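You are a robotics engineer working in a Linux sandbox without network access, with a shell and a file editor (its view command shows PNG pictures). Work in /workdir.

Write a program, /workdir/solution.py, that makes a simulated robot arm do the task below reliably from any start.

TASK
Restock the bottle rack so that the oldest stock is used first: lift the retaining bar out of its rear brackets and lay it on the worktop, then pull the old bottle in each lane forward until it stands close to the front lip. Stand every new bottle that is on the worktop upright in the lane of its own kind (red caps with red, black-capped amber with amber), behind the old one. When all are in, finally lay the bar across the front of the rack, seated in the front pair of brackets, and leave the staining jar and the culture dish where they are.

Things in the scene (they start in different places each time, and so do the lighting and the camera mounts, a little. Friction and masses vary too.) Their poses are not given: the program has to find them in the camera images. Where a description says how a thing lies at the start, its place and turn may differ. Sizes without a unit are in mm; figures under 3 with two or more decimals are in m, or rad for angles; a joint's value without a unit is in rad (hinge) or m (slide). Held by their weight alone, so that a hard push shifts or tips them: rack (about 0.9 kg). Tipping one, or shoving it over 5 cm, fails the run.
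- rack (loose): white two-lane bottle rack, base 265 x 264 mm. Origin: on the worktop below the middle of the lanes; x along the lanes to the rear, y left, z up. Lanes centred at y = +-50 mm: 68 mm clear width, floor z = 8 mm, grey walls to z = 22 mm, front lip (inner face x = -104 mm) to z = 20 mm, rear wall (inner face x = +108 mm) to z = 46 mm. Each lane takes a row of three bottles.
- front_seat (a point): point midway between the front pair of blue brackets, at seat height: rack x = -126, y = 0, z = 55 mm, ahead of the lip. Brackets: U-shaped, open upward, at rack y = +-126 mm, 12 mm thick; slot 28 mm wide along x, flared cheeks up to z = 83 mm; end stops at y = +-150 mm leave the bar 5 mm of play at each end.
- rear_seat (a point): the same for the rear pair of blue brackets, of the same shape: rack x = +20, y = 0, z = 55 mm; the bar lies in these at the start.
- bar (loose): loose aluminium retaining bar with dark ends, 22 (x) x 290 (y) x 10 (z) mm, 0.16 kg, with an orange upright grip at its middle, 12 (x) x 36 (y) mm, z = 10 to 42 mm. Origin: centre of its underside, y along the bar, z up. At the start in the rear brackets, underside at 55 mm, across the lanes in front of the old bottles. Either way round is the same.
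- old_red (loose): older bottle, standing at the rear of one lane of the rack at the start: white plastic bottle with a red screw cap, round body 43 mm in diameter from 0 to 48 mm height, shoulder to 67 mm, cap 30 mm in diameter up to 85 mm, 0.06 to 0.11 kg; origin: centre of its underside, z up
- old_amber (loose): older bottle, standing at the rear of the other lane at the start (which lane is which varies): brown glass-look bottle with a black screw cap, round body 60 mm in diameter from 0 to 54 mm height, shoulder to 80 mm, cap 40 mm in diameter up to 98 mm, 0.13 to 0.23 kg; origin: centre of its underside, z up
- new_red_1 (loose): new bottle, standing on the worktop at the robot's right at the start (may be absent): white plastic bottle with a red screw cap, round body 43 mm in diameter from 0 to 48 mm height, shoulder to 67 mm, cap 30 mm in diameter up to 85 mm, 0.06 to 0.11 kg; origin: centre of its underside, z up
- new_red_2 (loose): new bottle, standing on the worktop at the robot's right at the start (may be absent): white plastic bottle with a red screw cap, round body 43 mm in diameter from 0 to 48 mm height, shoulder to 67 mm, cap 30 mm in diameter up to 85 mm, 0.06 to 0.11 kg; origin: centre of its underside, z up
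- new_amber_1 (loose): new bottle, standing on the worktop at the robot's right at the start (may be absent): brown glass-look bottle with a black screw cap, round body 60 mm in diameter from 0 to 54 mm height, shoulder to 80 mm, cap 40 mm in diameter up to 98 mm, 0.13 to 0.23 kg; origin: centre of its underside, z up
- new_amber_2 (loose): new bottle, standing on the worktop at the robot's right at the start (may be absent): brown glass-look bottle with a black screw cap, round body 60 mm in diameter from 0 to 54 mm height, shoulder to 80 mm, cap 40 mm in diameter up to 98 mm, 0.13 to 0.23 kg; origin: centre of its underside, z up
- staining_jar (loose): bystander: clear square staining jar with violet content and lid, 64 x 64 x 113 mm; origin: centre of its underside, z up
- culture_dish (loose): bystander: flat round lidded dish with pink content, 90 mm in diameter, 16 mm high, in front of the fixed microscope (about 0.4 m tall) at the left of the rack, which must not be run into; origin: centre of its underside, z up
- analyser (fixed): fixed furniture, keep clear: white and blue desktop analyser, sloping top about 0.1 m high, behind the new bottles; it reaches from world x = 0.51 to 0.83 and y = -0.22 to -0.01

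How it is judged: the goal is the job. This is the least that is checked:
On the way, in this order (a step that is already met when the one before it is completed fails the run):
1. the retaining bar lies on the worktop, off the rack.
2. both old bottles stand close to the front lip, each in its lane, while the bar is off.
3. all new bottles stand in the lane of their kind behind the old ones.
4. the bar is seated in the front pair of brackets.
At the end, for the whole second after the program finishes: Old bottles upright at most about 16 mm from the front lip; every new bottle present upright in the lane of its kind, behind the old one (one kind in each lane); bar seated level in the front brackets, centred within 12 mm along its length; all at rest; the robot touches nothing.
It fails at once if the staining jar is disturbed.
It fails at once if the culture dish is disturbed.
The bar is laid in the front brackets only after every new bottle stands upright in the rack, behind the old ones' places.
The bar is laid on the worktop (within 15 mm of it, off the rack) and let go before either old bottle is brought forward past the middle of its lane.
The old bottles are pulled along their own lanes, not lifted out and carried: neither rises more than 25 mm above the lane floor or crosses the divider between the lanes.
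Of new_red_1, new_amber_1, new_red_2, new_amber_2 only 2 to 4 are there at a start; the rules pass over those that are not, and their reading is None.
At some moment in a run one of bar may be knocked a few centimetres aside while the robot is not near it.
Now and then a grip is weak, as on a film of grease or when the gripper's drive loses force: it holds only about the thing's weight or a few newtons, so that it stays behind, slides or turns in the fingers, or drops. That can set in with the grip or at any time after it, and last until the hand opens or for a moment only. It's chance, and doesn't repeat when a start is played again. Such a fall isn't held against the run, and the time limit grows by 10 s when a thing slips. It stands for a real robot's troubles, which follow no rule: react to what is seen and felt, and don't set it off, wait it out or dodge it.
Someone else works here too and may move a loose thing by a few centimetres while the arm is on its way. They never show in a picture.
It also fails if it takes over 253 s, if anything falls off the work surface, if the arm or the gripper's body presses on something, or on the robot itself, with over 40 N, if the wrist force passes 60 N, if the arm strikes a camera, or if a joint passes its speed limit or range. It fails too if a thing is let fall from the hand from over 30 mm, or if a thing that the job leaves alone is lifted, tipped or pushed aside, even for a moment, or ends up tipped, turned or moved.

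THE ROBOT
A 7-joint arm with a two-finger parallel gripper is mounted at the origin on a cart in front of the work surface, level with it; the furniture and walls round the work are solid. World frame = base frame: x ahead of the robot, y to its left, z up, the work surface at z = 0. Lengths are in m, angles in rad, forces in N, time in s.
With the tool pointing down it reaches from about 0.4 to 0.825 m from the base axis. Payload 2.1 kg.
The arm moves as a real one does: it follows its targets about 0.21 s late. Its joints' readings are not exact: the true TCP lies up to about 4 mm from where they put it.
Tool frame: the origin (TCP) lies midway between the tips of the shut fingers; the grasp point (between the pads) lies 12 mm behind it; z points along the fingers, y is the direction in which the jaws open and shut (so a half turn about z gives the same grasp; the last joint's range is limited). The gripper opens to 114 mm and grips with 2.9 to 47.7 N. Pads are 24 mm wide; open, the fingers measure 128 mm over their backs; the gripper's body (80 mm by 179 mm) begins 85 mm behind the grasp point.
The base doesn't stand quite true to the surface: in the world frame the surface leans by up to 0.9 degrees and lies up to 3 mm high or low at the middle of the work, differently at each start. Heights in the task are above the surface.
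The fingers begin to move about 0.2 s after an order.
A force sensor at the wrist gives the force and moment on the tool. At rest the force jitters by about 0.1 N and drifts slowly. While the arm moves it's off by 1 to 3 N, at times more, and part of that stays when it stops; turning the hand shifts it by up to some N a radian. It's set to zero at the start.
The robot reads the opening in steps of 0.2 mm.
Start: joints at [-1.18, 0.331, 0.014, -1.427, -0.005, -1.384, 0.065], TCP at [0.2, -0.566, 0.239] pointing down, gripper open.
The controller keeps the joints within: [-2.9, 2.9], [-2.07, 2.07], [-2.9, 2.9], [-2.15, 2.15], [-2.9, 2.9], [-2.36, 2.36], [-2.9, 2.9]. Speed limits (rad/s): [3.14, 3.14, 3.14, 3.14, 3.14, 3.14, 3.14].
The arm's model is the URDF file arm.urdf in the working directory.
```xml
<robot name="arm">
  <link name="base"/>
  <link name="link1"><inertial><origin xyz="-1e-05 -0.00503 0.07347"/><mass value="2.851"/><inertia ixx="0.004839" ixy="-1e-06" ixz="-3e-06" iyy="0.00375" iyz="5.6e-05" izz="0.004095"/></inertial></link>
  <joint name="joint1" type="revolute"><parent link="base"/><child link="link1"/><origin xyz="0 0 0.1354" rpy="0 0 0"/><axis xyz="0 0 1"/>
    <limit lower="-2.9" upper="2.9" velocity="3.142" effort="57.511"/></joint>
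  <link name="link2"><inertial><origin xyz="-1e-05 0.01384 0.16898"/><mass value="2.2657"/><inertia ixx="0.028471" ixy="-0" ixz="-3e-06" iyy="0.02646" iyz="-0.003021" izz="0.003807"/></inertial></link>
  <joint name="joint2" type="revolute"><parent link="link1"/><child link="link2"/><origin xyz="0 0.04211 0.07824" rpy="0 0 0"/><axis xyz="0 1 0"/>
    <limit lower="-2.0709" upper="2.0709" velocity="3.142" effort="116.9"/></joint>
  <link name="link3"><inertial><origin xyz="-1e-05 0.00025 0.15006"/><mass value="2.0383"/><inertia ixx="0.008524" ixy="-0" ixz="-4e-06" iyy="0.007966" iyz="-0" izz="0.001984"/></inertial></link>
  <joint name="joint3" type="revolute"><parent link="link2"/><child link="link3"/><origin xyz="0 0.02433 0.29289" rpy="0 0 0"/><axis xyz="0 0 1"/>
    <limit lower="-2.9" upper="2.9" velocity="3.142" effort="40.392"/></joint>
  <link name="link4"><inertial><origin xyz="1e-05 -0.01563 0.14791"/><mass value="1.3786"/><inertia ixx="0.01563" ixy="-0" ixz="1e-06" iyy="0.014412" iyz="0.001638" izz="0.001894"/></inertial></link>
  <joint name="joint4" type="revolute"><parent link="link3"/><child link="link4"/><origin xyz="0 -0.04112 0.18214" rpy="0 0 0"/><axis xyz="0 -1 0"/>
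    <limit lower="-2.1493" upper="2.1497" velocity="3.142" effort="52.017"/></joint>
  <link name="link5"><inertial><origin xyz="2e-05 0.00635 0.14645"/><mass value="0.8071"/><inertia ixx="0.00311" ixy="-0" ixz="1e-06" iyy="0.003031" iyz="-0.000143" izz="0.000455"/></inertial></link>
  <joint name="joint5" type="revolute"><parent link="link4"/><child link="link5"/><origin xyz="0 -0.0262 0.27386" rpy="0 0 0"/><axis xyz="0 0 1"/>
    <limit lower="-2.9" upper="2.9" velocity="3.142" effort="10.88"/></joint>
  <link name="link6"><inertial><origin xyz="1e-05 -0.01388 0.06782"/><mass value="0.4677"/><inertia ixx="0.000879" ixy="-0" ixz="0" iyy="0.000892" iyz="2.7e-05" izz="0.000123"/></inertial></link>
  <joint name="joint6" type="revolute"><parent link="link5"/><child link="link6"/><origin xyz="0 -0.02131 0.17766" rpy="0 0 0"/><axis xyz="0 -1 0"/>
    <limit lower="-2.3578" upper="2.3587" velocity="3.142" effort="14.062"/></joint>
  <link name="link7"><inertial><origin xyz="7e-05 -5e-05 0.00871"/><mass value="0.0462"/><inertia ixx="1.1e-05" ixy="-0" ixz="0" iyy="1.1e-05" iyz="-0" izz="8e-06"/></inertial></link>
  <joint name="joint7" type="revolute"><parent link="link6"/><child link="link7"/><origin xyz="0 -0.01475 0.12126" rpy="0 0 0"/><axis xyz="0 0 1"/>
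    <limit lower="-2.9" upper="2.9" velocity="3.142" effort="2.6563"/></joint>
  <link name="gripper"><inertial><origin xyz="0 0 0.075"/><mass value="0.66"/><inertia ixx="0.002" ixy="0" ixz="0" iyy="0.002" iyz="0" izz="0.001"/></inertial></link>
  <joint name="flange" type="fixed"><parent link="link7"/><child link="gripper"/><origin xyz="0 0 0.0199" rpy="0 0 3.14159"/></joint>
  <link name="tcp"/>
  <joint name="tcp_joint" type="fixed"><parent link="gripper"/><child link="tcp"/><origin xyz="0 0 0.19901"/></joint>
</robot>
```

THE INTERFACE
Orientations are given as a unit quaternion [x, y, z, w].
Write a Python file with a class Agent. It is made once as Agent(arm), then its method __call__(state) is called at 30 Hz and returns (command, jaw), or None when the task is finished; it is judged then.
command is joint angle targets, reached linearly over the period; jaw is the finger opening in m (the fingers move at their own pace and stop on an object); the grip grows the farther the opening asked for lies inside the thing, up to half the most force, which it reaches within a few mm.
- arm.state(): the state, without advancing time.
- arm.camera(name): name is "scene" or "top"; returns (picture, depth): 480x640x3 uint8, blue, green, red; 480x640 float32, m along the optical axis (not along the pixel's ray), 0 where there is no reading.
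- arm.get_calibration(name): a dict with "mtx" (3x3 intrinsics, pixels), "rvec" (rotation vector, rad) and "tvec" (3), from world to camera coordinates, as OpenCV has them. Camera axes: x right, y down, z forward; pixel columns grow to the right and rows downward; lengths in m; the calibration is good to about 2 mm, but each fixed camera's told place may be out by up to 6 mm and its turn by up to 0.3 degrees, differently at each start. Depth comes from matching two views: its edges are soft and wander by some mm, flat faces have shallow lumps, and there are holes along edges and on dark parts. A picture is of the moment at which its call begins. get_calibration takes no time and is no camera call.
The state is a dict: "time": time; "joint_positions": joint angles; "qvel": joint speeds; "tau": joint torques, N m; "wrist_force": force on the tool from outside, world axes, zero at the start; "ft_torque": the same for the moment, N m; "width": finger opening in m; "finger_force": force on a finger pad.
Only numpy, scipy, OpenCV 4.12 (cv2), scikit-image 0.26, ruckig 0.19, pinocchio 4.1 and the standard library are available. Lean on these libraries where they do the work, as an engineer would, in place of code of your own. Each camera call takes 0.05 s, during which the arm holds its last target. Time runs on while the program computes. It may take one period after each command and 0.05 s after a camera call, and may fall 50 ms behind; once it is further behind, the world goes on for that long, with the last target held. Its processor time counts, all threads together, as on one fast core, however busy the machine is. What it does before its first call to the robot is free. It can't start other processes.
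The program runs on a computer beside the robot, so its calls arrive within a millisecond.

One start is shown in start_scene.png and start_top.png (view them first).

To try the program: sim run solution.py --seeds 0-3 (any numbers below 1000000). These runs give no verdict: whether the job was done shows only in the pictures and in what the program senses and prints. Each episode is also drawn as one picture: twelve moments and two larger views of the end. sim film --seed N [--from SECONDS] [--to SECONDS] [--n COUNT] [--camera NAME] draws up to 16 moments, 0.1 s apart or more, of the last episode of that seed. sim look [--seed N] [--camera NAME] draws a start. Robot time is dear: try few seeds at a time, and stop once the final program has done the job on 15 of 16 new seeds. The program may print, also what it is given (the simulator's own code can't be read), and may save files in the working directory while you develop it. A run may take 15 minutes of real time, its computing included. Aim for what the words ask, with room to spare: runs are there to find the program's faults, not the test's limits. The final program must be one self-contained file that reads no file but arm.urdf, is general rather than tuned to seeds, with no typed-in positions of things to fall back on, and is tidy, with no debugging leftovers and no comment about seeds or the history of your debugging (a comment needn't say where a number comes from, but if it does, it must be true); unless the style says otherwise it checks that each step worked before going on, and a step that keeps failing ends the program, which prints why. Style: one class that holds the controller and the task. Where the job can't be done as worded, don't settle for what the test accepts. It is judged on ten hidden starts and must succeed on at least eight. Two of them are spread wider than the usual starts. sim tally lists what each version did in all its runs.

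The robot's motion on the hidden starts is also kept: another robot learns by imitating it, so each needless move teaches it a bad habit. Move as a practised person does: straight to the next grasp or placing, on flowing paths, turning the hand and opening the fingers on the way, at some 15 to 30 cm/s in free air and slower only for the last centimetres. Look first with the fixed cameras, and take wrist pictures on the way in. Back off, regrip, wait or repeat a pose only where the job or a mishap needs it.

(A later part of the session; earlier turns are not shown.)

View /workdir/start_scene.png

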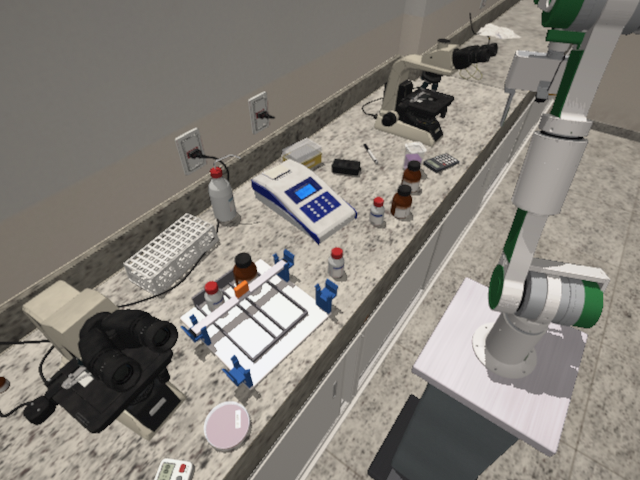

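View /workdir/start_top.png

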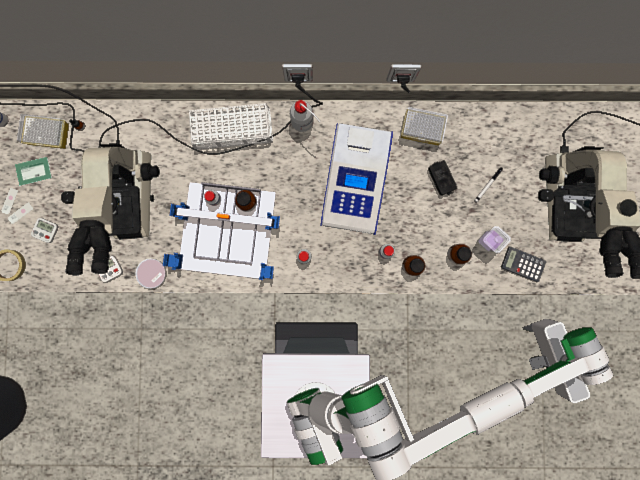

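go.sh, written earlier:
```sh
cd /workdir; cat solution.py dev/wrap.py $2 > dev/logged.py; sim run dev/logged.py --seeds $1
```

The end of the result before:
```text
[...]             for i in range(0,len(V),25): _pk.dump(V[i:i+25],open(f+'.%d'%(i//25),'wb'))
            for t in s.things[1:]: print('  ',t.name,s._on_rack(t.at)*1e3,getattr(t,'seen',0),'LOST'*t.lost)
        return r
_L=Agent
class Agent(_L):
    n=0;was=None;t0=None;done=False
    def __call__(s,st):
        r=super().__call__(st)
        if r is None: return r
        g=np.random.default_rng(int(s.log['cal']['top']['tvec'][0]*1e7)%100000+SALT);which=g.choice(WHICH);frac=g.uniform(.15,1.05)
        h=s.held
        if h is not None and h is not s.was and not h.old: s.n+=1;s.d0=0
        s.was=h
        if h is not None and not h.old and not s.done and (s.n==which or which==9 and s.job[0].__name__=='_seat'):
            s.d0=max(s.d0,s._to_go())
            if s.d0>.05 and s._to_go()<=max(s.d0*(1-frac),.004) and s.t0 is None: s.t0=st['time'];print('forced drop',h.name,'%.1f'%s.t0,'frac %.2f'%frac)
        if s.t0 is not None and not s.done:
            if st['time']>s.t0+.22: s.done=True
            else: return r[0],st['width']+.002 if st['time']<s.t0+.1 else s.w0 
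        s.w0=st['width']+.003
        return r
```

```bash
cd /workdir && dev/go.sh 12-15 2>&1 | tail -80; sim tally
```

```text
bash: line 101: dev/go.sh: Permission denied
version 1, dev/grab.py: 1 runs, on seeds 0; peak wrist force 0 N, highest fall 0 mm, largest shift of a thing to be left alone 0 mm
version 2, dev/grab.py: 11 runs, on seeds 1-11; peak wrist force 1 N, highest fall 0 mm, largest shift of a thing to be left alone 0 mm
version 3, dev/fly.py: 1 runs, on seeds 10; peak wrist force 1 N, highest fall 0 mm, largest shift of a thing to be left alone 0 mm
version 4, dev/logged.py: 1 runs, on seeds 0; peak wrist force 6 N, highest fall 0 mm, largest shift of a thing to be left alone 0 mm
version 5, dev/logged.py: 4 runs, on seeds 1-4; peak wrist force 7 N, highest fall 0 mm, largest shift of a thing to be left alone 0 mm
version 6, dev/logged.py: 2 runs, on seeds 1; peak wrist force 6 N, highest fall 0 mm, largest shift of a thing to be left alone 0 mm
version 7, dev/logged.py: 1 runs, on seeds 11; peak wrist force 38 N, highest fall 119 mm, largest shift of a thing to be left alone 0 mm
version 8, dev/logged.py: 4 runs, on seeds 4-7; peak wrist force 5 N, highest fall 0 mm, largest shift of a thing to be left alone 0 mm
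version 9, dev/logged.py: 4 runs, on seeds 4,7-9; peak wrist force 25 N, highest fall 110 mm, largest shift of a thing to be left alone 0 mm
The program as it stands hasn't run.
```

```bash
cd /workdir && bash dev/go.sh 12-15 2>&1 | tail -80
```

```text
seed 12: ran (65.96 s, 1.21 s of it while the program computed)
  peaks (forces smoothed over 0.04 s; joint_speed as a share of its limit): {'wrist_N': 5.74, 'joint_speed': 0.37}; upsets: ['bar knocked at 11.0 s']
  printed:
    14.6 s, old amber bottle: the grip is weak, so it is renewed
    47.9 s, new red bottle: the grip is weak, so it is renewed
    Done: the rack is restocked and the bar is seated in front.
    /workdir/data/run_92069.pkl
       bar [-126.1    0.3   55. ] True 
       new red bottle [59.2 51.1  8. ] True 
       new red bottle [-8.7 52.8  8. ] True 
       old red bottle [-76.   51.4   8. ] True 
       new amber bottle [ 74.1 -49.3   8. ] True 
       new amber bottle [  9.7 -48.8   8. ] True 
       old amber bottle [-63.1 -47.1   8. ] True 
seed 13: ran (44.49 s, 0.54 s of it while the program computed)
  peaks (forces smoothed over 0.04 s; joint_speed as a share of its limit): {'wrist_N': 6.61, 'joint_speed': 0.5}; upsets: ['new_red_2 was moved 32 mm at 1.5 s']
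  printed:
    Done: the rack is restocked and the bar is seated in front.
    /workdir/data/run_44802.pkl
       bar [-125.9    0.8   55. ] True 
       new red bottle [-9.3 50.8  8. ] True 
       old red bottle [-76.1  51.3   8. ] True 
       new amber bottle [  0.5 -49.1   8. ] True 
       old amber bottle [-66.2 -48.7   8. ] True 
seed 14: ran (61.78 s, 0.96 s of it while the program computed)
  peaks (forces smoothed over 0.04 s; joint_speed as a share of its limit): {'wrist_N': 8.3, 'joint_speed': 0.52}; upsets: ['bar knocked at 19.4 s']
  printed:
    11.7 s, old amber bottle: the grip is weak, so it is renewed
    Done: the rack is restocked and the bar is seated in front.
    /workdir/data/run_32368.pkl
       bar [-126.1    0.6   55. ] True 
       new red bottle [-9.2 52.6  8. ] True 
       new red bottle [60.  51.3  8. ] True 
       old red bottle [-76.8  50.9   8. ] True 
       new amber bottle [ 64.7 -47.9   8. ] True 
       new amber bottle [ -3.3 -47.4   8. ] True 
       old amber bottle [-72.4 -48.2   8. ] True 
seed 15: ran (46.78 s, 0.53 s of it while the program computed)
  peaks (forces smoothed over 0.04 s; joint_speed as a share of its limit): {'wrist_N': 12.36, 'joint_speed': 0.3}; upsets: ['bar knocked at 28.5 s']
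  printed:
    Done: the rack is restocked and the bar is seated in front.
    /workdir/data/run_82162.pkl
       bar [-126.6    0.3   55. ] True 
       new red bottle [-12.6  54.8   8. ] True 
       old red bottle [-76.5  52.    8. ] True 
       new amber bottle [ -3.9 -46.    8. ] True 
       old amber bottle [-67.8 -45.8   8. ] True 
seed 12 drawn, picture: /workdir/pics/film_33_12.png
seed 13 drawn, picture: /workdir/pics/film_33_13.png
seed 14 drawn, picture: /workdir/pics/film_33_14.png
seed 15 drawn, picture: /workdir/pics/film_33_15.png
4 run
```

View /workdir/pics/film_33_15.png

View /workdir/pics/film_33_12.png

```bash
cd /workdir && cat dev/tr.py dev/ev.py dev/shot.py dev/cal.py; python3 - <<'E'
import pickle,numpy as np
for i in (92069,44802,32368,82162):
    L=pickle.load(open(f'data/run_{i}.pkl','rb'))
    F=np.array([np.linalg.norm(t[0]['wrist_force']) for t in L['ticks']]);T=np.array([t[0]['time'] for t in L['ticks']])
    print(i,[(round(T[k],1),round(F[k],1)) for k in range(1,len(F)-1) if F[k]>6 and F[k]>=F[max(0,k-10):k+10].max()])
E
```

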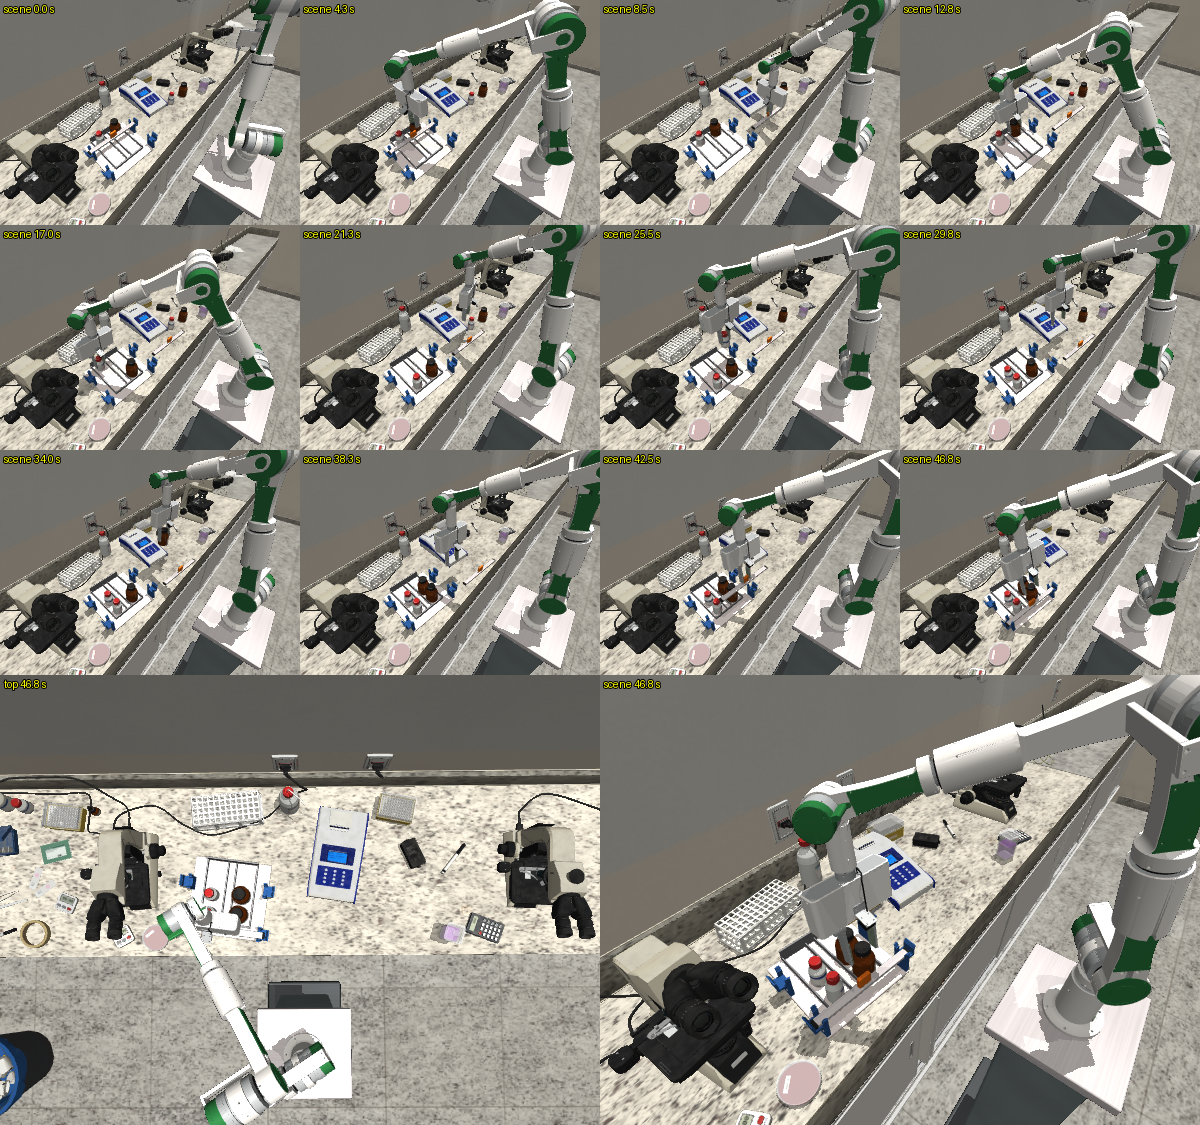

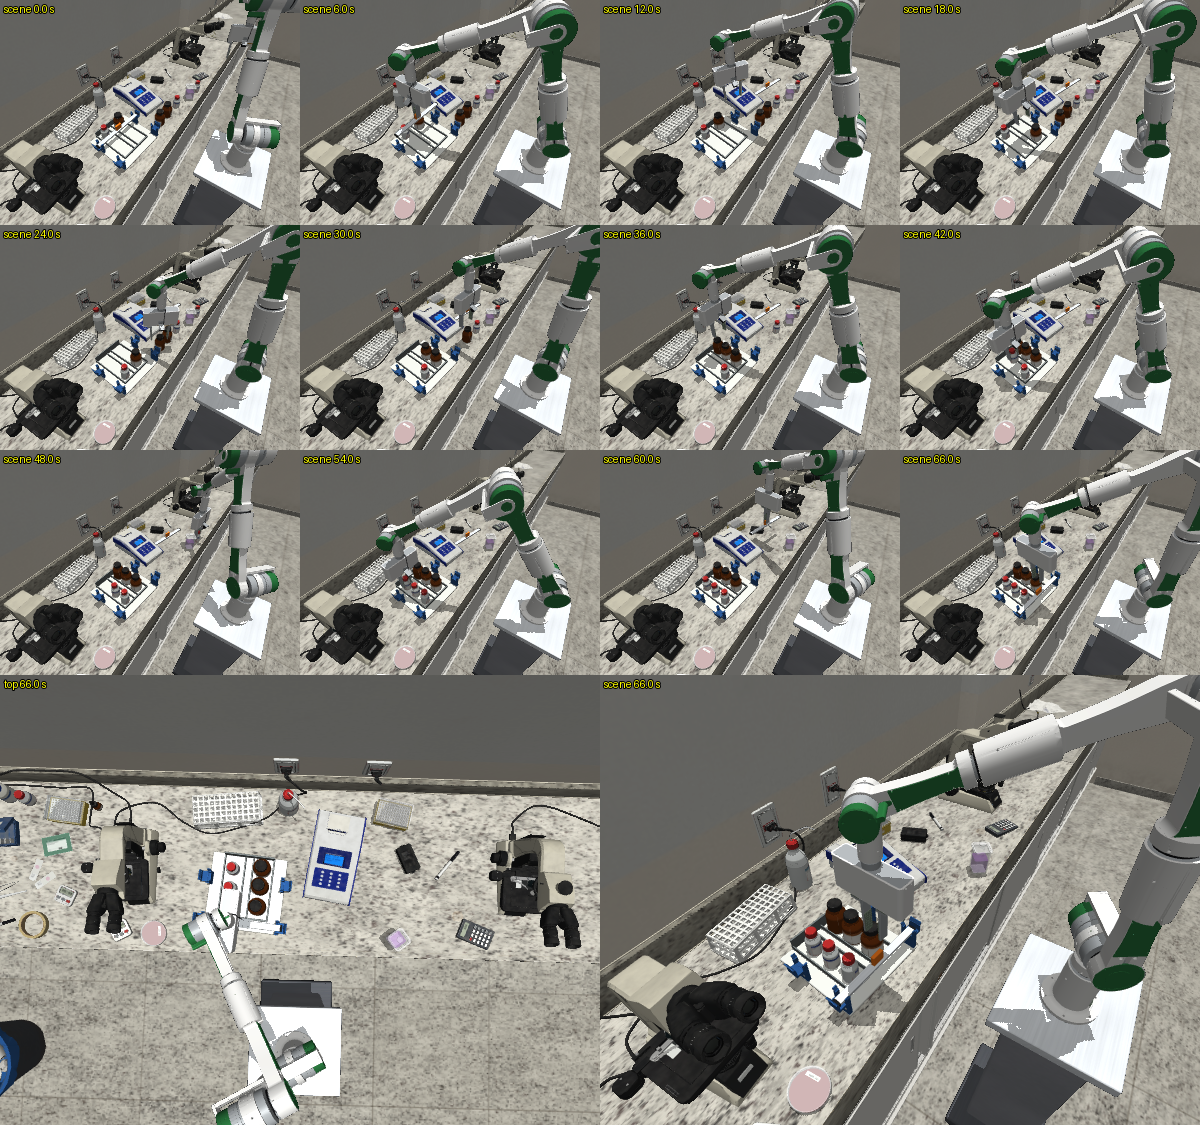

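```text
import sys
from u import *
np.set_printoptions(linewidth=200,suppress=True,precision=1)
L=pickle.load(open('/workdir/data/run_%s.pkl'%sys.argv[1],'rb'));a,b=map(float,sys.argv[2:4]);n=int(sys.argv[4]) if len(sys.argv)>4 else 1
prev=None
for st,q,j,p,h in L['ticks'][::n]:
    if a<=st['time']<=b:
        P=fk(st['joint_positions']).translation
        v=0 if prev is None else np.linalg.norm(P-prev[0])/(st['time']-prev[1]);prev=P,st['time']
        print('%.2f'%st['time'],'cmd',p[:3]*1e3,'tcp',P*1e3,'v %3.0f'%(v*1e3),'F',st['wrist_force'],'M',st['ft_torque']*100,'w %.1f/%.1f ff %.1f'%(st['width']*1e3,j*1e3,st['finger_force']),h[:9])
import sys
from u import *
np.set_printoptions(linewidth=250,suppress=True,precision=1)
L=pickle.load(open('/workdir/data/run_%s.pkl'%sys.argv[1],'rb'))
for t,k,nv,e,T,p in L['ev']:
    if k=='cal':
        if len(sys.argv)>2: print('%.1f'%t,k,nv,e*1e3)
    else:
        r=T[0];c,s=np.cos(r['yaw']),np.sin(r['yaw']);R=np.array([[c,-s,0],[s,c,0],[0,0,1]])
        print('%.1f'%t,k,nv,'rack',r['at'][:2]*1e3,'%.2f'%np.degrees(r['yaw']),r.get('seen'),*['| %s %s%s'%(x['name'][:5],((x['at']-r['at'])@R*1e3)[:2],{True:'',None:'?',False:'X'}[x.get('seen',True)]) for x in T[1:]])
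from cal import *
T=[]
for arg in sys.argv[1:]:
    r,tt=arg.split(':');L=run(r);e=min([e for e in L['ev'] if e[1] in('reg','look')][::-1],key=lambda e:abs(e[0]-float(tt)));a,F=at_event(L,e,e);F.i=e[2]-2;V=[a._view(n) for n in S.CAMERAS]
    T.append(np.hstack([overlay(a,V[0].picture,'top')[430:930,450:1500],overlay(a,V[1].picture,'scene')[530:1030,550:1400]]))
cv2.imwrite('pics/g.png',np.vstack(T))
from off import *
class Rep:
    def __init__(s,L): s.L=L;s.i=0
    def state(s): return s.L['views'][s.i][1]
    def get_calibration(s,n): return s.L['cal'][n]
    def camera(s,n): s.i+=1;assert s.L['views'][s.i-1][0]==n;return s.L['views'][s.i-1][2]
def test(L,upto=99,verbose=False):
    F=Rep(L);a=S.Agent(F);a.state=L['views'][0][1];a._start();a._survey()
    while F.i<min(upto,len(L['views'])): a._mark_hand(a._view(L['views'][F.i][0]))
    a._calibrate();a._calibrate();out=[];T=L['ticks']
    for k in range(1,len(T)-25):
        if T[k-1][4] and not T[k][4] and ('red' in T[k-1][4] or 'bar' in T[k-1][4]):
            tool=a._tool(T[k+8][0]['joint_positions']);g=tool.act(np.array([0,0,-.012]))
            e=[e for e in L['ev'] if e[1]=='look' and e[0]>T[k][0]['time']+1]
            if not e: continue
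            e=e[0];a.things=[]
            for x in e[4]:
                t=a._thing(x['kind'],x['at'],x['yaw']);a.things.append(t)
            a.rack,a.bar=a.things[:2]
            t=min(a.things[1:],key=lambda t:np.linalg.norm(t.at[:2]-g[:2]));F.i=e[2]-2;V=[a._view(n) for n in S.CAMERAS];r=[]
            for v in V:
                ok=a._locate(t,[v],.01);r.append((t.at-g)@tool.rotation[:,1]*-1e3 if ok else np.nan)
            out.append('%s %.1f/%.1f'%(t.kind,*r))
    print('  cost %.1f'%(np.log1p(a.residual**2).sum()),a.errors*1e3,out)
if __name__=='__main__':
  Ls=[run(r) for r in sys.argv[1:]]
  for z in(-.203,-.199,-.196,-.193):
    S.RIM[2]=z;print(z)
    for L in Ls:test(L)
def at_event(L,e,prev):
    F=Rep(L);a=S.Agent(F);a.state=L['views'][0][1];a._survey();a.errors=e[3];a._apply_calibration();a.hand_marks=[0]*30
    for t,x in zip(a.things,prev[4]): vars(t).update(x);t.marks=[]
    return a,F
92069 [(np.float64(13.9), np.float64(6.6)), (np.float64(19.9), np.float64(6.7))]
44802 [(np.float64(12.0), np.float64(7.0)), (np.float64(13.3), np.float64(7.1)), (np.float64(16.5), np.float64(6.7)), (np.float64(16.9), np.float64(6.3))]
32368 [(np.float64(58.9), np.float64(8.4))]
82162 [(np.float64(8.9), np.float64(12.5)), (np.float64(12.8), np.float64(7.2)), (np.float64(17.2), np.float64(6.6))]
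```

```bash
cd /workdir && python3 dev/tr.py 82162 7.6 9.8 2; python3 dev/ev.py 82162 | cut -c1-220; python3 dev/shot.py 82162:12 82162:33; python3 dev/tr.py 32368 58 60 2
```

View /workdir/pics/g.png

```text
7.60 cmd [440.2 -94.7 154.4] tcp [442.8 -92.1 156.2] v   0 F [ 0.4 -0.5 -0.9] M [-1.8  0.4 -0.3] w 11.9/5.0 ff 23.8 bar
7.67 cmd [440.2 -94.7 142.2] tcp [441.7 -96.1 153.7] v  72 F [-0.6 -1.1 -1. ] M [-7.1  2.7  0.2] w 11.9/5.0 ff 23.8 bar
7.73 cmd [440.2 -94.7 127.9] tcp [441.2 -97.9 149.3] v  72 F [-0.3 -0.9 -0.9] M [-4.7 -1.1 -1.6] w 11.9/5.0 ff 23.8 bar
7.80 cmd [440.2 -94.7 113.2] tcp [441.3 -97.8 141.3] v 120 F [ 0.1 -0.7 -0.4] M [-4.1  1.7 -0.2] w 11.9/5.0 ff 23.8 bar
7.87 cmd [440.2 -94.7  98.6] tcp [441.6 -96.4 130.7] v 161 F [ 1.3 -2.5 -0.7] M [-4.1  1.8  0.7] w 11.9/5.0 ff 23.8 bar
7.93 cmd [440.2 -94.7  83.9] tcp [442.5 -93.9 118.4] v 188 F [ 0.1 -1.4 -1.6] M [-4.7  0.1  0.3] w 11.9/5.0 ff 23.8 bar
8.00 cmd [440.2 -94.7  70. ] tcp [442.8 -93.8 105.2] v 199 F [-0.3  0.1 -0.6] M [-9.1  0.5  0.2] w 11.9/5.0 ff 23.8 bar
8.07 cmd [440.2 -94.7  58.4] tcp [442.6 -94.2  91.3] v 208 F [-0.   0.4 -0.1] M [-3.9  2.4  0.8] w 11.9/5.0 ff 23.8 bar
8.13 cmd [440.2 -94.7  50.3] tcp [442.5 -93.8  77.3] v 210 F [-0.5  0.9 -0.2] M [-2.8  0.7  0.8] w 11.9/5.0 ff 23.8 bar
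8.20 cmd [440.2 -94.7  45.5] tcp [442.4 -93.5  64.2] v 197 F [ 0.5 -0.  -0.5] M [-2.4 -0.1  1.1] w 11.9/5.0 ff 23.8 bar
8.27 cmd [440.2 -94.7  42.6] tcp [442.  -93.7  52.9] v 169 F [-0.1 -0.3 -1.7] M [-3.   0.7  0.1] w 11.9/5.0 ff 23.8 bar
8.33 cmd [440.2 -94.7  39.9] tcp [441.7 -93.4  44.1] v 133 F [-0.6 -0.2 -2.2] M [-0.7  1.7 -0.1] w 11.9/5.0 ff 23.8 bar
8.40 cmd [440.2 -94.7  37.2] tcp [441.6 -93.5  37.4] v 100 F [ 0.  -0.8 -1.6] M [-2.3  0.8 -0.5] w 11.9/5.0 ff 23.9 bar
8.47 cmd [440.2 -94.7  34.6] tcp [441.7 -93.4  32.2] v  77 F [ 1.  -0.6 -1.1] M [-0.6  0.4  0.1] w 11.9/5.0 ff 23.8 bar
8.53 cmd [440.2 -94.7  32. ] tcp [441.6 -93.6  28.1] v  62 F [ 0.  -0.3 -1.3] M [-0.9 -0.4 -1.3] w 11.9/5.0 ff 23.8 bar
8.60 cmd [440.2 -94.7  30.6] tcp [441.4 -94.   24.6] v  53 F [ 0.   0.2 -1.4] M [-2.5  0.1  0.3] w 11.9/5.0 ff 23.8 bar
8.67 cmd [440.2 -94.7  30.5] tcp [441.2 -94.3  21.5] v  47 F [-0.   0.1 -1.5] M [-2.8 -0.3  2.2] w 11.9/5.0 ff 23.8 bar
8.73 cmd [440.2 -94.7  30.5] tcp [440.9 -94.6  19. ] v  38 F [ 0.6 -0.1 -1.3] M [-2.6  0.8  0.8] w 11.9/5.0 ff 23.8 bar
8.80 cmd [440.2 -94.7  30.5] tcp [440.9 -94.8  17.8] v  18 F [ 0.9 -0.5  3.8] M [26.2 11.5  1.6] w 11.9/36.0 ff 23.8 
8.87 cmd [440.2 -94.7  30.5] tcp [440.9 -94.8  17.8] v   1 F [-1.3  0.8 11.4] M [41.4 36.4  1.5] w 11.9/36.0 ff 23.9 
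9.03 cmd [440.2 -94.7  30.5] tcp [443.  -95.4  16.3] v  16 F [ 0.5 -0.7  0. ] M [-4.3 -2.1  0.2] w 16.5/36.0 ff 0.0 
9.10 cmd [440.2 -94.7  31.5] tcp [443.  -95.2  15.8] v   8 F [0.6 0.2 0.5] M [ 0.1  0.2 -0.1] w 24.5/36.0 ff 0.0 
9.17 cmd [440.2 -94.7  35.1] tcp [441.8 -95.1  15.4] v  17 F [ 0.6 -0.4  0.2] M [-2.1  2.3  0.1] w 32.4/36.0 ff 0.0 
9.23 cmd [440.2 -94.7  42.2] tcp [441.  -95.   15.5] v  13 F [ 0.4 -0.4  0.6] M [-0.5  1.   0.1] w 35.2/36.0 ff 0.0 
9.30 cmd [440.2 -94.7  52.9] tcp [440.  -94.8  15.6] v  15 F [ 0.6 -0.4 -0.1] M [0.3 0.1 0.9] w 35.9/36.0 ff 0.0 
9.37 cmd [440.2 -94.7  66.3] tcp [438.  -94.5  18.1] v  48 F [ 0.1  0.2 -0.7] M [-2.2  1.2  0.8] w 35.9/36.0 ff 0.0 
9.43 cmd [440.2 -94.7  80.9] tcp [435.6 -94.   24.3] v 100 F [ 0.6  0.4 -1. ] M [-0.2  1.3  2.1] w 35.9/36.0 ff 0.0 
9.50 cmd [440.2 -94.7  95.6] tcp [436.6 -94.3  33.7] v 142 F [ 0.3  0.3 -0.1] M [-1.1  0.6  2.3] w 35.9/36.0 ff 0.0 
9.57 cmd [440.2 -94.7 110.2] tcp [438.7 -94.6  45.2] v 174 F [-0.7 -1.2 -0.6] M [-1.9 -1.8 -0.5] w 36.1/36.0 ff 0.0 
9.63 cmd [440.2 -94.7 124.5] tcp [439.9 -94.8  58. ] v 193 F [-1.4 -0.  -0.5] M [-0.6  1.2 -0.9] w 36.1/84.0 ff 0.0 
9.70 cmd [440.6 -94.  136.6] tcp [440.1 -94.9  71.5] v 203 F [ 0.5 -0.2 -0.3] M [ 1.1 -0.  -1.3] w 36.1/84.0 ff 0.0 
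9.77 cmd [442.1 -91.4 145.5] tcp [440.4 -95.1  85.4] v 208 F [ 0.3 -1.4 -0.8] M [-2.5  0.   0.7] w 36.1/84.0 ff 0.0 
4.0 check 9 rack [543.1 257. ] -7.81 True | bar [21.  -2.2]? | new r [  34.3 -482.2] | old r [72.  48.6] | new a [  33.5 -610.9] | old a [ 74.  -50.1]
5.0 look 11 rack [543.3 255.3] -7.80 True | bar [20.7 -1.8]? | new r [  34.  -481.4] | old r [71.6 48.8] | new a [  33.2 -610. ] | old a [ 71.6 -48.8]
8.9 look 13 rack [543.  255.5] -7.75 True | bar [ -54.7 -362.2]? | new r [  33.7 -482.1] | old r [71.9 48.4] | new a [  33.  -610.2] | old a [ 74.1 -50.5]
11.0 check 14 rack [543.  255.5] -7.75 True | bar [ -54.7 -362.2]? | new r [  33.7 -482.1] | old r [71.9 48.4] | new a [  33.  -610.2] | old a [ 74.1 -50.5]
12.2 look 16 rack [543. 255.] -7.85 True | bar [ -51.4 -364.2] | new r [  34.5 -481.6] | old r [71.7 48.7] | new a [  33.8 -610. ] | old a [ 74.  -50.2]
14.1 look 18 rack [542.8 254.7] -7.70 True | bar [ -52.3 -364. ] | new r [  33.7 -481.8] | old r [71.8 48.5] | new a [  32.4 -609.8] | old a [-69.  -49.5]
15.4 check 19 rack [542.8 254.7] -7.70 True | bar [ -52.3 -364. ] | new r [  33.7 -481.8] | old r [71.8 48.5] | new a [  32.4 -609.8] | old a [-69.  -49.5]
16.7 look 21 rack [542.8 254.3] -7.76 True | bar [ -51.9 -363.8] | new r [  33.7 -481.2] | old r [71.6 48.8] | new a [  32.7 -609.8] | old a [-68.9 -49.2]
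18.6 look 23 rack [542.6 254.5] -7.68 True | bar [ -52.4 -364. ] | new r [  33.  -481.9] | old r [-77.2  49.9] | new a [  30.7 -610.1] | old a [-68.8 -49.3]
21.3 check 24 rack [542.6 254.5] -7.68 True | bar [ -52.4 -364. ] | new r [  33.  -481.9] | old r [-77.2  49.9] | new a [  30.7 -610.1] | old a [-68.8 -49.3]
22.6 look 26 rack [542.7 254.4] -7.76 True | bar [ -50.8 -365.2] | new r [  33.7 -482. ] | old r [-76.8  51.5] | new a [  33.1 -609.8] | old a [-68.1 -46.5]
25.6 check 27 rack [542.7 254.4] -7.76 True | bar [ -50.8 -365.2] | new r [  33.7 -482. ] | old r [-76.8  51.5] | new a [  33.1 -609.8] | old a [-68.1 -46.5]
27.3 look 29 rack [542.8 254. ] -7.82 True | bar [ -51.7 -363.8] | new r [-7.  50.4] | old r [-77.2  51.9] | new a [  33.3 -609.5] | old a [-68.7 -45.9]
30.5 check 30 rack [542.8 254. ] -7.82 True | bar [ -51.7 -363.8] | new r [-7.  50.4] | old r [-77.2  51.9] | new a [  33.3 -609.5] | old a [-68.7 -45.9]
31.8 look 32 rack [542.3 254.6] -7.76 True | bar [-121.1 -383. ] | new r [-12.3  54.4] | old r [-76.6  51.7] | new a [  32.9 -610. ] | old a [-68.5 -46.4]
34.9 check 33 rack [542.3 254.6] -7.76 True | bar [-121.1 -383. ] | new r [-12.3  54.4] | old r [-76.6  51.7] | new a [  32.9 -610. ] | old a [-68.5 -46.4]
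36.6 look 35 rack [542.4 254.5] -7.78 True | bar [-121.1 -383.2] | new r [-12.4  54.5] | old r [-76.8  51.7] | new a [  1.4 -49.9] | old a [-68.6 -46.3]
38.7 check 36 rack [542.4 254.5] -7.78 True | bar [-121.1 -383.2] | new r [-12.4  54.5] | old r [-76.8  51.7] | new a [  1.4 -49.9] | old a [-68.6 -46.3]
40.0 look 38 rack [542.3 254.6] -7.76 True | bar [-121.2 -383.3] | new r [-12.3  54.4] | old r [-76.6  51.7] | new a [ -3.2 -46.3] | old a [-67.9 -45.9]
42.5 check 39 rack [542.3 254.6] -7.76 True | bar [-121.2 -383.3] | new r [-12.3  54.4] | old r [-76.6  51.7] | new a [ -3.2 -46.3] | old a [-67.9 -45.9]
44.0 look 41 rack [542.9 254.3] -7.71 True | bar [-126.6    0.3] | new r [-13.6  54.7] | old r [-76.6  51.9] | new a [ -4.1 -46. ] | old a [-67.9 -45.8]?
45.2 look 43 rack [542.8 254.3] -7.70 True | bar [-126.6    0.3] | new r [-12.6  54.8] | old r [-76.5  52. ] | new a [ -3.9 -46. ] | old a [-67.8 -45.8]
58.04 cmd [385.2 180.9  94.8] tcp [385.6 179.6  86.8] v   0 F [ 0.6 -0.4 -1.6] M [ 0.5  0.6 -1.2] w 11.9/5.0 ff 23.8 bar
58.11 cmd [385.2 180.9  93.6] tcp [385.6 179.6  85.6] v  18 F [-0.3  0.3 -1. ] M [-0.3 -0.6 -0.1] w 11.9/5.0 ff 23.8 bar
58.17 cmd [385.2 180.9  92.4] tcp [385.6 179.6  84.4] v  18 F [ 0.3  0.1 -1.6] M [ 2.3 -0.6  1.5] w 11.9/5.0 ff 23.8 bar
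58.24 cmd [385.2 180.9  91.2] tcp [385.6 179.6  83.2] v  18 F [ 0.1  0.3 -1.5] M [ 0.2 -0.9  0.1] w 11.9/5.0 ff 23.8 bar
58.31 cmd [385.2 180.9  90. ] tcp [385.6 179.6  82. ] v  18 F [ 0.2  0.4 -1.5] M [-0.2 -0.4 -0.3] w 11.9/5.0 ff 23.9 bar
58.38 cmd [385.2 180.9  88.8] tcp [385.6 179.6  80.7] v  18 F [ 0.   0.4 -1.7] M [-0.6 -0.3 -1.3] w 11.9/5.0 ff 23.9 bar
58.44 cmd [385.2 180.9  87.6] tcp [385.6 179.6  79.5] v  18 F [-0.5  0.1 -1.9] M [ 1.1 -0.6  0.8] w 11.9/5.0 ff 23.9 bar
58.51 cmd [385.2 180.9  86.4] tcp [385.6 179.5  78.3] v  18 F [-0.1  0.2 -1.8] M [ 1.2 -0.   1.4] w 11.9/5.0 ff 23.8 bar
58.58 cmd [385.2 180.9  85.2] tcp [385.6 179.5  77.2] v  18 F [ 0.3 -0.1 -1.8] M [-0.2 -0.3  0.1] w 11.9/5.0 ff 23.9 bar
58.64 cmd [385.2 180.9  84. ] tcp [385.6 179.5  75.9] v  18 F [ 0.1  0.1 -1.8] M [1.9 0.7 0.1] w 11.9/5.0 ff 23.9 bar
58.71 cmd [385.2 180.9  87.1] tcp [385.5 179.5  74.8] v  17 F [-0.2  0.4  6.7] M [20.5  9.7  1.4] w 11.9/5.0 ff 23.9 bar
58.77 cmd [385.2 180.9  87.1] tcp [385.9 179.7  74.8] v   6 F [-1.7 -0.4  8.1] M [ 1.9 39.3 -0.4] w 11.9/36.0 ff 23.9 
58.84 cmd [385.2 180.9  87.1] tcp [385.9 179.7  74.8] v   0 F [-1.8 -0.7  8.1] M [-1.  38.4  1.3] w 11.9/36.0 ff 23.9 
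58.91 cmd [385.2 180.9  87.1] tcp [385.9 179.7  74.8] v   0 F [-1.9 -0.6  8. ] M [ 1.2 38.4  0.1] w 11.9/36.0 ff 23.9 
59.13 cmd [385.2 180.9  87.4] tcp [386.4 179.9  74.4] v   3 F [-0.2  0.2  0.5] M [ 0.8 -1.3  0. ] w 27.5/36.0 ff 0.0 
59.20 cmd [385.2 180.9  89.5] tcp [386.  179.7  74.4] v   8 F [-0.   0.1  0.6] M [ 0.7 -0.1  0.1] w 33.8/36.0 ff 0.0 
59.27 cmd [385.2 180.9  94.8] tcp [385.5 179.4  74.4] v   8 F [-0.3 -0.2 -0.1] M [ 2.2 -1.3 -1.1] w 35.4/36.0 ff 0.0 
59.33 cmd [385.2 180.9 103.7] tcp [385.  179.1  74.4] v   9 F [-0.1 -0.3 -0.4] M [ 1.1 -0.8 -1.4] w 35.9/36.0 ff 0.0 
59.40 cmd [385.2 180.9 115.9] tcp [384.3 178.7  76. ] v  27 F [ 0.4  0.  -1.2] M [ 0.1 -0.2  0.6] w 35.9/36.0 ff 0.0 
59.47 cmd [385.2 180.9 130.2] tcp [383.3 178.2  81. ] v  76 F [-1.  -0.4 -1.7] M [ 0.5  1.4 -1.3] w 35.9/36.0 ff 0.0 
59.53 cmd [385.2 180.9 144.8] tcp [383.  177.9  89.2] v 123 F [ 0.1 -0.6 -1.6] M [ 0.6 -0.1  1. ] w 35.9/36.0 ff 0.0 
59.60 cmd [385.2 180.9 158.3] tcp [383.4 178.2  99.7] v 157 F [-0.6  0.5 -1.1] M [ 1.  -0.9 -0.7] w 36.1/36.0 ff 0.0 
59.67 cmd [385.2 180.9 169.1] tcp [384.  178.5 111.8] v 181 F [-1.   0.2  0.5] M [ 1.2  0.9 -0.2] w 36.1/36.0 ff 0.0 
59.73 cmd [385.2 180.9 176.3] tcp [384.5 178.7 124.5] v 192 F [-0.5 -1.4  0.6] M [ 3.  -1.1  0.9] w 36.1/36.0 ff 0.0 
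59.80 cmd [385.2 180.9 179.9] tcp [384.8 178.9 136.7] v 183 F [ 0.4 -0.9 -0. ] M [ 0.6 -1.8  0.5] w 36.1/36.0 ff 0.0 
59.87 cmd [385.2 180.9 181. ] tcp [385.  179.  147.1] v 157 F [0.1 0.4 0.6] M [ 2.  -0.3  0.2] w 36.1/36.0 ff 0.0 
59.93 cmd [385.2 180.9 181. ] tcp [385.1 179.  155.1] v 120 F [-0.5  0.3 -0. ] M [ 0.4 -0.7  0.1] w 36.1/36.0 ff 0.0 
60.00 cmd [385.2 180.9 181. ] tcp [385.2 179.2 160.6] v  82 F [-0.5  0.2 -0.1] M [1.6 0.8 0. ] w 36.1/36.0 ff 0.0
```

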